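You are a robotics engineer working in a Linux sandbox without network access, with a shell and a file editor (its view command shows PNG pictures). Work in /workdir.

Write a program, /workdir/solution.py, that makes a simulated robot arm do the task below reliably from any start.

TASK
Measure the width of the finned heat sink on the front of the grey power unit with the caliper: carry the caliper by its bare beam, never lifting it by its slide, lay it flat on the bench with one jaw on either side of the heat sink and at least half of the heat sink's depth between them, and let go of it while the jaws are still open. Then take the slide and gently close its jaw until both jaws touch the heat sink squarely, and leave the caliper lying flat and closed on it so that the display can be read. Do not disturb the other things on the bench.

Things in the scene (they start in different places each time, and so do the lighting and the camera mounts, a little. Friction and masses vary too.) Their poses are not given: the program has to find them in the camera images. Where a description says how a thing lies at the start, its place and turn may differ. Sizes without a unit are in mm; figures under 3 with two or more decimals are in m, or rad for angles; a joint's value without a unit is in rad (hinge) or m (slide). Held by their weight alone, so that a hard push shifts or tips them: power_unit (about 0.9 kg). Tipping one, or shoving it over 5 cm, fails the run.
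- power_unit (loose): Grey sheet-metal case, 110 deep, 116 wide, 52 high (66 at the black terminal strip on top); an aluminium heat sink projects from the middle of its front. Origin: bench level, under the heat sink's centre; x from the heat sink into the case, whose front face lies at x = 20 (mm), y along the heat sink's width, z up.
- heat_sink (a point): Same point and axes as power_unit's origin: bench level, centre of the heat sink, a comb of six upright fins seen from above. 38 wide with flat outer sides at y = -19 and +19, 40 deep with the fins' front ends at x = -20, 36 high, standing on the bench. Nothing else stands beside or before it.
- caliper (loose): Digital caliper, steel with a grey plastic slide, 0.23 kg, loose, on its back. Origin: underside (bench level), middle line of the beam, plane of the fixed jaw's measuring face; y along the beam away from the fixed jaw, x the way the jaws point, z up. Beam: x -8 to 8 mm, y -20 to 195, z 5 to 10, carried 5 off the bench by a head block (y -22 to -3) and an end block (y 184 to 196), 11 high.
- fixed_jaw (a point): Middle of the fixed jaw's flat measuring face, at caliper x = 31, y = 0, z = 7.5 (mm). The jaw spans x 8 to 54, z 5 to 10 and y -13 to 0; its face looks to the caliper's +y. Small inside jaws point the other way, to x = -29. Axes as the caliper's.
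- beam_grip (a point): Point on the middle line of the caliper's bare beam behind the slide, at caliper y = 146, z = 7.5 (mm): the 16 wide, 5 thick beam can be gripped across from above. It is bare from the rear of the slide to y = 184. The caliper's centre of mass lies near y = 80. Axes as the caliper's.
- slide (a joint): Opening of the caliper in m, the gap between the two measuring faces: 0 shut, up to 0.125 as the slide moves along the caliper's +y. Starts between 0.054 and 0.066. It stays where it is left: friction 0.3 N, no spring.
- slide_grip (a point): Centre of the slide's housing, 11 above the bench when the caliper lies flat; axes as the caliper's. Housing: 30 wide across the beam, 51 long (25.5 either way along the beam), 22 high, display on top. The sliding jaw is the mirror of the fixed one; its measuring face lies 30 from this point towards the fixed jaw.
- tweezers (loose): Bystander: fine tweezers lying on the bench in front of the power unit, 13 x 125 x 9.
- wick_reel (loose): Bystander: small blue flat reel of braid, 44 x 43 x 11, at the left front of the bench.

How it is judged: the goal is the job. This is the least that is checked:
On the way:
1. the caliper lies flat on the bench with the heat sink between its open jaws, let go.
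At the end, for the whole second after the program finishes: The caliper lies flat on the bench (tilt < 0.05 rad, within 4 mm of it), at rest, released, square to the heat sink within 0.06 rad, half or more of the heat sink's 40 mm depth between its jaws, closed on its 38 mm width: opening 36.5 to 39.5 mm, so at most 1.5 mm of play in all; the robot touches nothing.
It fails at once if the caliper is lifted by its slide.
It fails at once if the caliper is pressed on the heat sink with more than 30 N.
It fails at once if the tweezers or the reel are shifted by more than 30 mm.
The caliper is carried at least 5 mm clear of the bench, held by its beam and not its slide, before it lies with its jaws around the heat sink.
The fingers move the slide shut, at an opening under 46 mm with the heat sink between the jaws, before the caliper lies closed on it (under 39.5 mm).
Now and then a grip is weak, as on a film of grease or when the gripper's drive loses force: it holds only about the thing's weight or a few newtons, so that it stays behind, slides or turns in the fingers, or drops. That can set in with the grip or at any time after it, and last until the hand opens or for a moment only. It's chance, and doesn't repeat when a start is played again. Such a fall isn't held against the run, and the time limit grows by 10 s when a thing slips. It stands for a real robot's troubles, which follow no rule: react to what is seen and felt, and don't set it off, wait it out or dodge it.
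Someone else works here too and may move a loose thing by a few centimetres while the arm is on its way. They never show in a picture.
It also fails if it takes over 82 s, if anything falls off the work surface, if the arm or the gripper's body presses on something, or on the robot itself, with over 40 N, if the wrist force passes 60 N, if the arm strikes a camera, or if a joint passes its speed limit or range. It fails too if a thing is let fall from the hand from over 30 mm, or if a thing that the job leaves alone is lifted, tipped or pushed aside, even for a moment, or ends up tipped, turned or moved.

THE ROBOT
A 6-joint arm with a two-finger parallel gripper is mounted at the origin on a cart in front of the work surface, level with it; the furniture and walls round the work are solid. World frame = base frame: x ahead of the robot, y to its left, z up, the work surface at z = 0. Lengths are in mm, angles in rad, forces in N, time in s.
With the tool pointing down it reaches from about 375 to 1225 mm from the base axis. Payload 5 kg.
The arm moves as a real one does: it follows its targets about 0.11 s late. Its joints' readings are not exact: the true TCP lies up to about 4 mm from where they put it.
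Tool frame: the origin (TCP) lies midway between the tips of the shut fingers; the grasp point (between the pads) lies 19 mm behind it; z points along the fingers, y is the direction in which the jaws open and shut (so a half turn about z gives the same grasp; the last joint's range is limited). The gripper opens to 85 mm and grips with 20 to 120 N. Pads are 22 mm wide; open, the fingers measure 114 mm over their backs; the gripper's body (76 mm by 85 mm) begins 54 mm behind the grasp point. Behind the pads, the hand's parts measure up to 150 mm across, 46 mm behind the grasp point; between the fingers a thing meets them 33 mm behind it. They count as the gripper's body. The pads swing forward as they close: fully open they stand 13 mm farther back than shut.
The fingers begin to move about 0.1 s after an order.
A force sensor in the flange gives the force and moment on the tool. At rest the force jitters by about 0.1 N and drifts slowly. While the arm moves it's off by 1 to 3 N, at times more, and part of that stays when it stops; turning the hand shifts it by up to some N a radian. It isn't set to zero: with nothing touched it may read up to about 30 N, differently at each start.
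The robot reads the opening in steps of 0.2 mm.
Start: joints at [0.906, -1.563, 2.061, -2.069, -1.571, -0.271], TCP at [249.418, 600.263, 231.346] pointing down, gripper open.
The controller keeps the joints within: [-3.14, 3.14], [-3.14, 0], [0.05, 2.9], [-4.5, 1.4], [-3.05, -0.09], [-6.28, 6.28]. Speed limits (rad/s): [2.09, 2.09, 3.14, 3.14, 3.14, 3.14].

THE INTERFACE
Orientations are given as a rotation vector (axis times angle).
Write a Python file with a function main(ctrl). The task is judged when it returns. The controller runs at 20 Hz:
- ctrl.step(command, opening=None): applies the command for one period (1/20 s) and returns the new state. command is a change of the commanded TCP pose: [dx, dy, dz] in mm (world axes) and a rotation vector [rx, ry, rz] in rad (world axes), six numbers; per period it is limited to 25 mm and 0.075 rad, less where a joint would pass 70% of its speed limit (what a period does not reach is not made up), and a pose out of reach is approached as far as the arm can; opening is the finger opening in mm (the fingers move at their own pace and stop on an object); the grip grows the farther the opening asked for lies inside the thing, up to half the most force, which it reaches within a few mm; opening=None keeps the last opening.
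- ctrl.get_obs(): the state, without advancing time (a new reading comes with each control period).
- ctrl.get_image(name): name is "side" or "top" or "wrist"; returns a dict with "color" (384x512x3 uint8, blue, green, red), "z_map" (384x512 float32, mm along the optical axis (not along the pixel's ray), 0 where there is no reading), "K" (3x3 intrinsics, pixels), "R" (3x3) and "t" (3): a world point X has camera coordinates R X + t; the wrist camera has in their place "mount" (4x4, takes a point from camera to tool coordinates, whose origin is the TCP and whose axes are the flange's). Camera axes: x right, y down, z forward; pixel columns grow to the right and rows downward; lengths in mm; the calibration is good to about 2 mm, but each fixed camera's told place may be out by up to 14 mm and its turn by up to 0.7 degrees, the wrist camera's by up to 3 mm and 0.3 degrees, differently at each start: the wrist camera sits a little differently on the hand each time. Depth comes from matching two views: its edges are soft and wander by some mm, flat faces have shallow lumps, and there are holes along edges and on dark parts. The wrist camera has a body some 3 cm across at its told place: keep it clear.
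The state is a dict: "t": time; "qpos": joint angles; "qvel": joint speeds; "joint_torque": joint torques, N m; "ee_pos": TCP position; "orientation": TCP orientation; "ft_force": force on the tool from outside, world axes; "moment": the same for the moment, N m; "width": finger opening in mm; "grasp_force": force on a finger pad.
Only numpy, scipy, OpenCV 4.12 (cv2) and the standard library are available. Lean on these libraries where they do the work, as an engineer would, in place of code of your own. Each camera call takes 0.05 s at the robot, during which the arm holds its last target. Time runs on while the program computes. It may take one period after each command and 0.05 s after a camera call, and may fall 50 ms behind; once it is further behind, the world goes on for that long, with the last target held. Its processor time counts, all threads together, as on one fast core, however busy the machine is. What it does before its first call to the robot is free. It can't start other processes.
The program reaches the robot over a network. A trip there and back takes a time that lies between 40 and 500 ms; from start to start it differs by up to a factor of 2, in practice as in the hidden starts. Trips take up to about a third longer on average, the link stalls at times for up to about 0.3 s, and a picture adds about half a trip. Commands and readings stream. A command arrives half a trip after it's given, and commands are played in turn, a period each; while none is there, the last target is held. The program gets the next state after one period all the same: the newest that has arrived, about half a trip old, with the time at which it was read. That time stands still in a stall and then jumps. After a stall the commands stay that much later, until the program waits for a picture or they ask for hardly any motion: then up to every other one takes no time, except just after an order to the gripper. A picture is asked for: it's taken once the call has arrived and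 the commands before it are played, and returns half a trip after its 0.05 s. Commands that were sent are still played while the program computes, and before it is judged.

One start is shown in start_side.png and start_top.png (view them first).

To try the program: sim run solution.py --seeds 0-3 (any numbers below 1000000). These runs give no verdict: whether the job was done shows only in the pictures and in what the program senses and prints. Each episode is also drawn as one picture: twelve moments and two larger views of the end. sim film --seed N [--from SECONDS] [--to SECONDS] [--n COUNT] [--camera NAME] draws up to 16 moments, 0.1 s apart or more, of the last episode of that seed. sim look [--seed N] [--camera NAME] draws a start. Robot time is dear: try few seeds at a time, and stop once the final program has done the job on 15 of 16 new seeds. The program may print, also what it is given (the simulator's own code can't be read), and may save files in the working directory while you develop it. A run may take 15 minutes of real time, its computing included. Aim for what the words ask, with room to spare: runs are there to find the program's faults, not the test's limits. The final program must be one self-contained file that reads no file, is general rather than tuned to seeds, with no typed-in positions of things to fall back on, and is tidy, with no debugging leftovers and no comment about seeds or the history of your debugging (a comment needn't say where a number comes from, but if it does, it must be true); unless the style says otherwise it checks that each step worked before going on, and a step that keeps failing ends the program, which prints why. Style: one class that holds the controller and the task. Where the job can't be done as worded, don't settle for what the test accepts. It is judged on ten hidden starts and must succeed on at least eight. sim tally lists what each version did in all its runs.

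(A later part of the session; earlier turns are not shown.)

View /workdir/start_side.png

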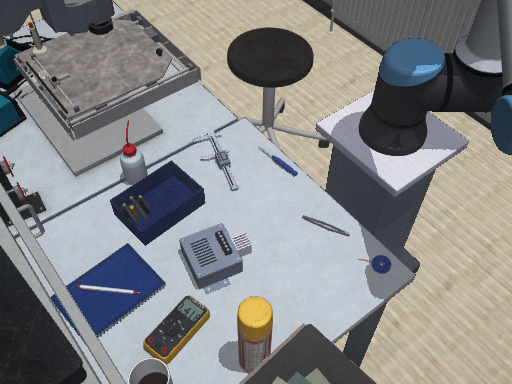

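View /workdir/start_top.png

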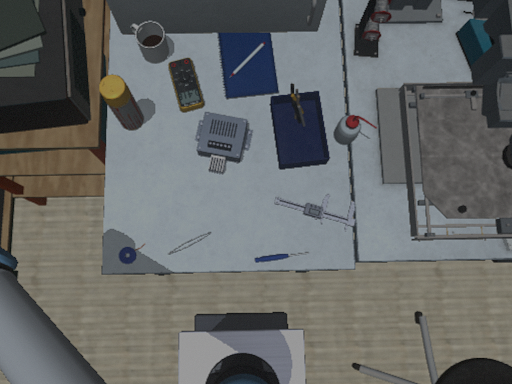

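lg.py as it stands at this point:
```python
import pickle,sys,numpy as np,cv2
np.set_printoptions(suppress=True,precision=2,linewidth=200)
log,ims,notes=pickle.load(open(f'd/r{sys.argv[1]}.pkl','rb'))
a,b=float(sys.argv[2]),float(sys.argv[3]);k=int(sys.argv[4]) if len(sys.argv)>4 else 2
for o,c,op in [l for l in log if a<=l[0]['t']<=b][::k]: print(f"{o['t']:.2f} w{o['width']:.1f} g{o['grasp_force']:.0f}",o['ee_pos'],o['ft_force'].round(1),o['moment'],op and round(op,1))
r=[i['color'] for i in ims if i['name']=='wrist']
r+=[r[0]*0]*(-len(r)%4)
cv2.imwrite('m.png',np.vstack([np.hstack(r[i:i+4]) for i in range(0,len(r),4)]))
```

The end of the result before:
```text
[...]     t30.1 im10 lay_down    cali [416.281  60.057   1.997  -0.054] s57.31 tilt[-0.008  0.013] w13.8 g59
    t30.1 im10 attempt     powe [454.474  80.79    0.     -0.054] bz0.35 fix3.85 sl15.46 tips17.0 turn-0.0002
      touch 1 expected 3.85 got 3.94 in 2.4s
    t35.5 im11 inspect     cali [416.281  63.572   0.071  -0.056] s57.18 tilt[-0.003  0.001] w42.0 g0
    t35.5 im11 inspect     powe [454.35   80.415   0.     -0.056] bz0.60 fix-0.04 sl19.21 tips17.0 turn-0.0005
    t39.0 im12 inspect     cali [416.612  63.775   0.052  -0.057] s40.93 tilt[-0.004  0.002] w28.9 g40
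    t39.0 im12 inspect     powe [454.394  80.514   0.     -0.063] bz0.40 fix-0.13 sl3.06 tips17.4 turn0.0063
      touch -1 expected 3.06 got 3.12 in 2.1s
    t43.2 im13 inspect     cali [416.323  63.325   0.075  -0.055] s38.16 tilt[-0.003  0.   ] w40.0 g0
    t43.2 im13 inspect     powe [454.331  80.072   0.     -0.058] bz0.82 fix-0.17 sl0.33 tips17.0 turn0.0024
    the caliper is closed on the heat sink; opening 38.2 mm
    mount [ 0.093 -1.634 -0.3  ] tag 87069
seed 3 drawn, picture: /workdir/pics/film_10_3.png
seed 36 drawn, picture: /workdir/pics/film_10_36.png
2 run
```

View /workdir/pics/film_10_36.png

```bash
cd /workdir; python3 lg.py 87069 12.5 16 3 | cut -c1-90;  python3 lg.py 87069 30 34.5 2 | cut -c1-90; python3 lg.py 87069 39 42.5 2 | cut -c1-90
```

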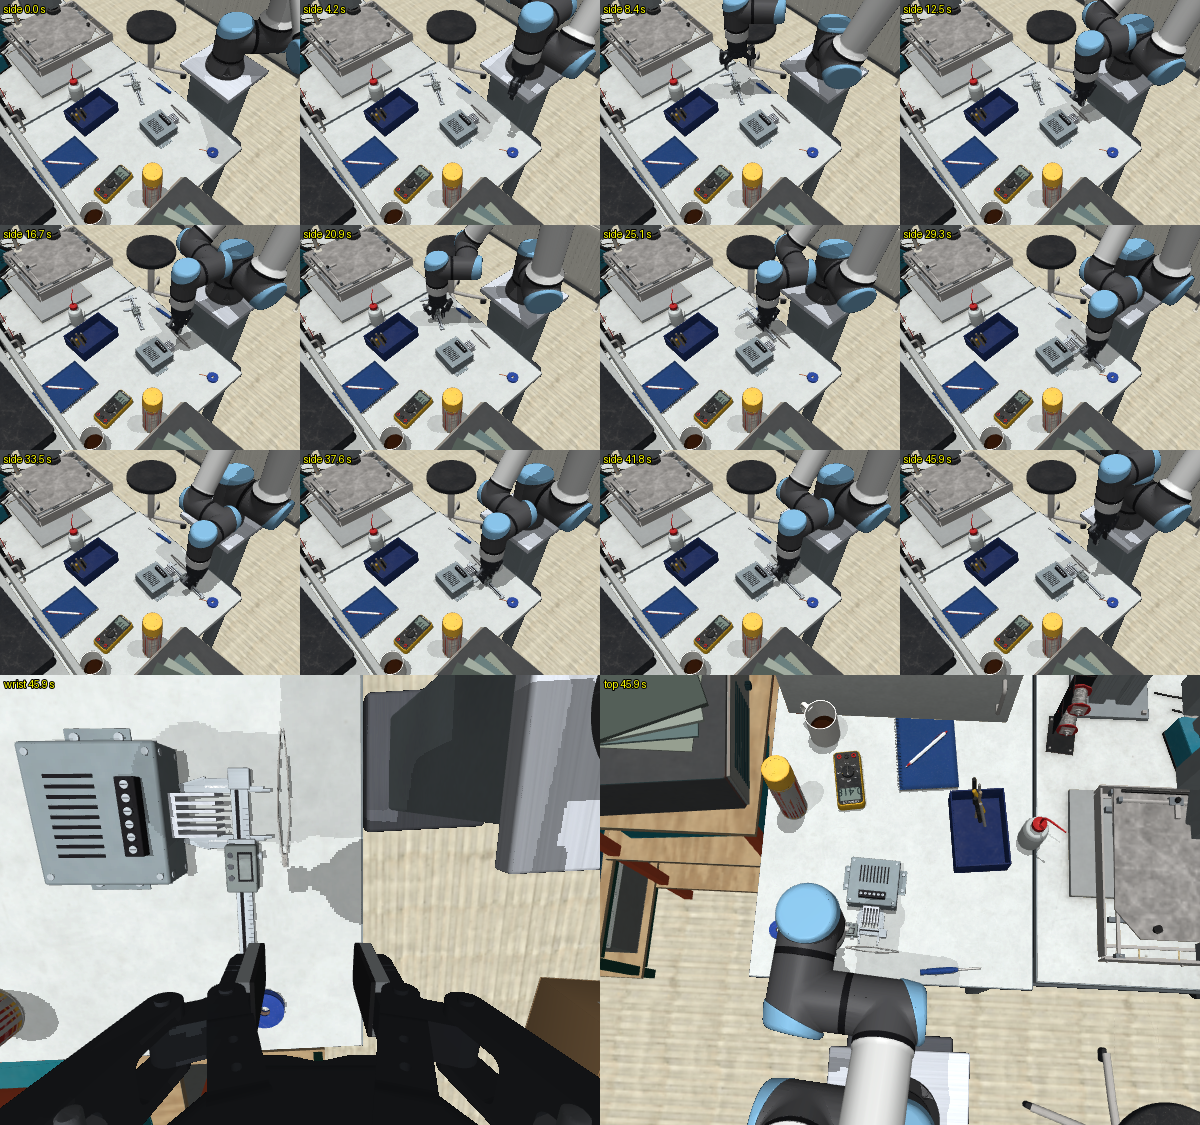

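```text
12.53 w0.0 g0 [388.66  83.68  85.69] [-11.    3.2  -3.9] [-0.01  0.08  0.07] None
12.68 w0.0 g0 [388.87  83.65  83.41] [-12.    2.1  -3.2] [-0.01  0.09  0.07] None
12.85 w0.0 g0 [389.33  83.58  74.52] [-12.2   2.5  -3.7] [-0.01  0.09  0.08] None
13.00 w0.0 g0 [389.92  83.47  62.01] [-11.2   3.4  -3.5] [-0.01  0.08  0.07] None
13.08 w0.0 g0 [390.28  83.4   54.05] [-11.6   3.   -3.7] [-0.01  0.08  0.08] None
13.29 w0.0 g0 [391.14  83.25  34.49] [-11.4   2.5  -4.4] [-0.01  0.09  0.07] None
13.43 w0.0 g0 [391.55  83.18  24.15] [-12.    1.8  -4.3] [-0.01  0.09  0.08] None
13.55 w0.0 g0 [391.76  83.14  18.86] [-11.6   2.3  -4. ] [-0.01  0.09  0.07] None
13.72 w0.0 g0 [392.18  83.11  16.77] [-12.2   2.1  -3.5] [-0.01  0.09  0.08] None
13.88 w0.0 g0 [393.47  83.03  16.7 ] [-12.9   2.2  -4.2] [-0.02  0.1   0.07] None
14.03 w0.0 g0 [395.18  82.94  16.7 ] [-12.5   2.7  -3.3] [-0.01  0.1   0.08] None
14.20 w0.0 g0 [398.3   82.76  16.71] [-11.5   2.4  -3.9] [-0.01  0.09  0.09] None
14.35 w-0.0 g1 [401.41  82.6   16.64] [-14.5   2.1  -1.9] [0.03 0.63 0.08] None
14.48 w-0.0 g1 [404.58  82.42  16.64] [-14.4   2.5  -2. ] [0.02 0.63 0.08] None
14.65 w-0.0 g1 [408.64  82.19  16.64] [-14.4   2.6  -2.3] [0.02 0.63 0.08] None
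14.78 w-0.0 g1 [411.59  82.02  16.64] [-13.7   2.4  -2.3] [0.02 0.63 0.08] None
14.95 w-0.0 g1 [414.73  81.84  16.64] [-14.1   2.6  -2.4] [0.02 0.66 0.09] None
15.07 w-0.0 g1 [416.79  81.72  16.65] [-13.5   3.   -3. ] [0.02 0.62 0.08] None
15.22 w-0.0 g1 [419.04  81.59  16.65] [-14.1   3.2  -2.3] [0.02 0.62 0.09] None
15.39 w-0.0 g1 [420.45  81.51  16.65] [-13.5   3.   -2.4] [0.03 0.61 0.08] None
15.53 w-0.0 g0 [420.46  81.47  16.68] [-11.7   3.2  -4. ] [-0.01  0.07  0.08] None
15.69 w0.0 g0 [417.32  81.65  16.72] [-11.6   2.   -3.1] [-0.01  0.07  0.07] None
15.84 w0.0 g0 [412.79  81.94  16.69] [-12.    2.9  -3.7] [-0.02  0.11  0.08] None
15.97 w0.0 g0 [411.04  82.05  17.32] [-11.6   2.9  -4.6] [-0.02  0.1   0.08] None
30.15 w13.8 g59 [423.2  189.28   6.86] [-11.7   2.5  -6. ] [0.09 0.08 0.08] None
30.26 w13.8 g59 [423.21 189.28   6.86] [-11.5   2.7  -6. ] [0.1  0.09 0.08] None
30.31 w13.8 g59 [423.21 189.28   6.87] [-11.7   2.7  -5.9] [0.09 0.09 0.07] None
30.47 w13.8 g59 [423.22 189.43   6.86] [-11.4   2.4  -6.1] [0.08 0.08 0.07] None
30.54 w13.8 g59 [423.23 189.74   6.86] [-11.6   2.3  -6.1] [0.09 0.08 0.07] None
30.66 w13.8 g59 [423.27 190.3    6.87] [-11.5   2.3  -5.8] [0.1  0.08 0.07] None
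30.76 w13.8 g59 [423.29 190.8    6.87] [-11.5   2.8  -6.3] [0.1  0.08 0.07] None
30.86 w13.8 g59 [423.31 191.24   6.87] [-11.9   2.3  -5.9] [0.09 0.09 0.07] None
30.97 w13.8 g59 [423.34 191.72   6.86] [-11.5   2.5  -6.5] [0.09 0.08 0.08] None
31.07 w13.8 g59 [423.36 192.11   6.87] [-11.8   2.3  -6.3] [0.1  0.09 0.07] None
31.17 w13.8 g59 [423.37 192.21   6.87] [-11.7   2.3  -6.4] [0.09 0.09 0.08] None
31.27 w13.8 g59 [423.37 192.23   6.86] [-11.8   2.2  -6.4] [0.09 0.09 0.08] None
31.37 w13.8 g59 [423.37 192.28   6.87] [-11.8   2.1  -6.2] [0.09 0.08 0.07] None
31.48 w13.8 g59 [423.38 192.42   6.87] [-11.9   2.3  -6.5] [0.09 0.08 0.08] None
31.55 w13.8 g59 [423.38 192.48   6.87] [-12.2   2.2  -6.5] [0.1  0.09 0.08] None
31.61 w13.8 g59 [423.38 192.5    6.86] [-12.    2.2  -6.4] [0.1  0.08 0.07] None
31.77 w13.8 g59 [423.38 192.56   6.86] [-12.    2.3  -6.7] [0.09 0.08 0.07] None
31.84 w13.8 g59 [423.39 192.65   6.86] [-11.8   2.1  -6.3] [0.09 0.09 0.06] None
31.88 w13.8 g59 [423.39 192.69   6.87] [-12.1   2.4  -6.5] [0.09 0.09 0.08] None
32.07 w13.8 g59 [423.4  192.8    6.87] [-11.9   1.9  -6.5] [0.09 0.08 0.07] None
32.17 w13.8 g59 [423.4  192.84   6.86] [-11.9   2.1  -6.5] [0.09 0.08 0.07] None
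32.26 w13.8 g59 [423.4  192.88   6.87] [-11.8   2.2  -6.5] [0.09 0.08 0.07] None
32.33 w13.8 g59 [423.41 192.93   6.86] [-11.9   1.9  -6.5] [0.1  0.09 0.08] None
32.47 w13.8 g59 [423.42 193.02   6.87] [-12.    0.9  -6.4] [-0.17  0.07  0.06] None
32.56 w13.8 g59 [423.43 193.07   6.87] [-12.1   1.1  -6.4] [-0.18  0.05  0.06] None
32.62 w13.8 g59 [423.43 193.09   6.87] [-12.    0.9  -6.4] [-0.18  0.06  0.05] None
32.76 w13.8 g59 [423.43 193.15   6.87] [-12.    0.9  -6.5] [-0.18  0.05  0.05] None
32.83 w13.8 g59 [423.44 193.17   6.84] [-12.2   1.   -6.5] [-0.2   0.06  0.06] None
32.97 w13.8 g59 [423.45 193.18   6.39] [-12.    1.5  -6. ] [-0.12  0.1   0.05] None
33.06 w13.8 g59 [423.44 193.18   5.71] [-12.2   1.5  -6.1] [-0.12  0.08  0.06] None
33.14 w13.8 g59 [423.43 193.18   4.95] [-11.9   1.9  -5.9] [-0.1   0.09  0.06] 15.6
33.27 w13.8 g59 [423.44 193.19   3.96] [-11.5   2.4  -5.7] [-0.04  0.08  0.06] 17.5
33.37 w13.8 g59 [423.44 193.2    3.56] [-11.8   2.5  -5.7] [-0.04  0.09  0.07] 19.3
33.46 w15.3 g16 [423.45 193.2    3.48] [-12.    2.6  -5.6] [-0.06  0.1   0.07] 21.2
33.52 w16.4 g0 [423.47 193.2    3.48] [-11.7   2.6  -3.7] [-0.    0.08  0.08] 23.1
33.67 w19.1 g0 [423.59 193.21   3.55] [-11.8   2.6  -3.8] [-0.02  0.09  0.08] None
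33.76 w20.6 g0 [423.6  193.21   3.56] [-12.    2.7  -4. ] [-0.01  0.09  0.08] None
33.84 w22.0 g0 [423.59 193.21   3.56] [-11.7   2.6  -3.9] [-0.01  0.09  0.07] None
33.96 w24.0 g0 [423.6  193.21   3.56] [-11.7   2.5  -3.9] [-0.02  0.08  0.08] None
34.07 w24.0 g0 [423.6  193.21   3.56] [-11.7   2.7  -4. ] [-0.01  0.09  0.07] None
34.17 w24.0 g0 [423.59 193.21   3.59] [-11.8   2.6  -4. ] [-0.    0.08  0.08] None
34.27 w24.0 g0 [423.44 193.19   5.72] [-11.9   3.2  -4. ] [-0.01  0.09  0.08] None
34.34 w24.0 g0 [423.39 193.18   9.95] [-11.8   2.2  -4.4] [-0.02  0.09  0.07] 42.0
34.44 w24.0 g0 [423.51 193.19  19.66] [-11.2   3.   -5.6] [-0.02  0.08  0.07] 42.0
39.02 w28.9 g40 [421.01 142.44  12.28] [-11.7   4.1  -0.3] [0.32 0.12 0.07] None
39.12 w28.9 g40 [421.01 142.44  12.28] [-11.9   4.1  -0. ] [0.32 0.12 0.07] None
39.21 w28.9 g40 [421.01 142.44  12.28] [-11.7   4.1  -0.1] [0.33 0.12 0.07] None
39.33 w28.9 g40 [420.99 142.15  12.27] [-11.9   4.2  -0. ] [0.31 0.12 0.07] None
39.42 w28.9 g40 [420.97 141.86  12.28] [-11.7   4.6  -0. ] [0.32 0.12 0.08] None
39.53 w28.9 g40 [420.95 141.4   12.27] [-11.6   4.6   0. ] [0.32 0.11 0.07] None
39.56 w28.9 g40 [420.94 141.28  12.28] [-11.5   4.5  -0.1] [0.31 0.11 0.07] None
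39.56 w28.9 g40 [420.94 141.28  12.28] [-11.5   4.5  -0.1] [0.31 0.11 0.07] None
39.79 w28.9 g40 [420.89 140.35  12.28] [-11.6   4.2   0.1] [0.31 0.11 0.07] None
39.89 w28.9 g40 [420.89 140.29  12.28] [-11.8   4.5   0.1] [0.32 0.11 0.08] None
40.02 w28.9 g40 [420.89 140.29  12.28] [-11.5   4.6   0.1] [0.32 0.11 0.08] None
40.10 w28.9 g40 [420.89 140.28  12.28] [-11.6   4.4   0.2] [0.32 0.1  0.08] None
40.20 w28.9 g40 [420.88 140.12  12.28] [-11.5   4.3   0.1] [0.31 0.11 0.07] None
40.32 w28.9 g40 [420.87 140.02  12.28] [-11.7   4.2   0.1] [0.31 0.11 0.08] None
40.41 w28.9 g40 [420.87 140.01  12.28] [-11.6   4.2  -0.1] [0.31 0.11 0.08] None
40.50 w28.9 g40 [420.87 139.97  12.28] [-11.7   4.1   0. ] [0.31 0.11 0.08] None
40.63 w28.9 g40 [420.86 139.81  12.28] [-11.8   4.    0. ] [0.31 0.12 0.07] None
40.73 w28.9 g40 [420.86 139.74  12.28] [-11.5   4.2   0.4] [0.31 0.1  0.07] None
40.83 w28.9 g40 [420.85 139.72  12.28] [-11.6   4.3   0.1] [0.31 0.1  0.07] None
40.92 w28.9 g40 [420.85 139.65  12.27] [-11.3   4.3   0.3] [0.31 0.1  0.07] None
41.02 w28.9 g40 [420.84 139.58  12.28] [-11.4   5.1   0.4] [0.56 0.1  0.1 ] None
41.12 w28.9 g40 [420.84 139.53  12.28] [-11.6   5.4   0.5] [0.64 0.12 0.1 ] None
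41.21 w28.9 g40 [420.83 139.49  12.27] [-11.3   5.4   0.3] [0.63 0.12 0.11] 30.7
41.33 w28.9 g40 [420.82 139.43  12.27] [-11.9   5.5   0.3] [0.68 0.15 0.13] 32.6
41.43 w28.9 g40 [420.82 139.4   12.27] [-11.7   5.4   0.4] [0.69 0.16 0.13] 34.4
41.53 w30.6 g0 [420.55 139.33  12.1 ] [-11.7   2.9  -4.1] [-0.02  0.09  0.08] 36.3
41.54 w30.6 g0 [420.54 139.32  12.1 ] [-11.7   2.9  -4.3] [-0.02  0.09  0.08] 38.1
41.54 w30.6 g0 [420.54 139.32  12.1 ] [-11.7   2.9  -4.3] [-0.02  0.09  0.08] 40.0
41.81 w35.3 g0 [420.55 139.3   12.1 ] [-11.9   2.9  -4.2] [-0.01  0.09  0.08] None
41.90 w35.3 g0 [420.54 139.3   12.09] [-11.7   2.9  -4.3] [-0.02  0.08  0.08] None
42.02 w36.9 g0 [420.55 139.3   12.1 ] [-11.7   2.9  -4. ] [-0.01  0.09  0.07] None
42.12 w38.6 g0 [420.55 139.3   12.09] [-11.7   3.1  -4.2] [-0.02  0.1   0.08] None
42.23 w40.0 g0 [420.55 139.3   12.09] [-11.7   3.1  -4.3] [-0.02  0.08  0.09] None
42.33 w40.0 g0 [420.55 139.3   12.1 ] [-11.7   3.   -4.2] [-0.02  0.09  0.08] None
42.43 w40.0 g0 [420.55 139.3   12.09] [-11.7   3.   -4.2] [-0.01  0.09  0.08] None
```

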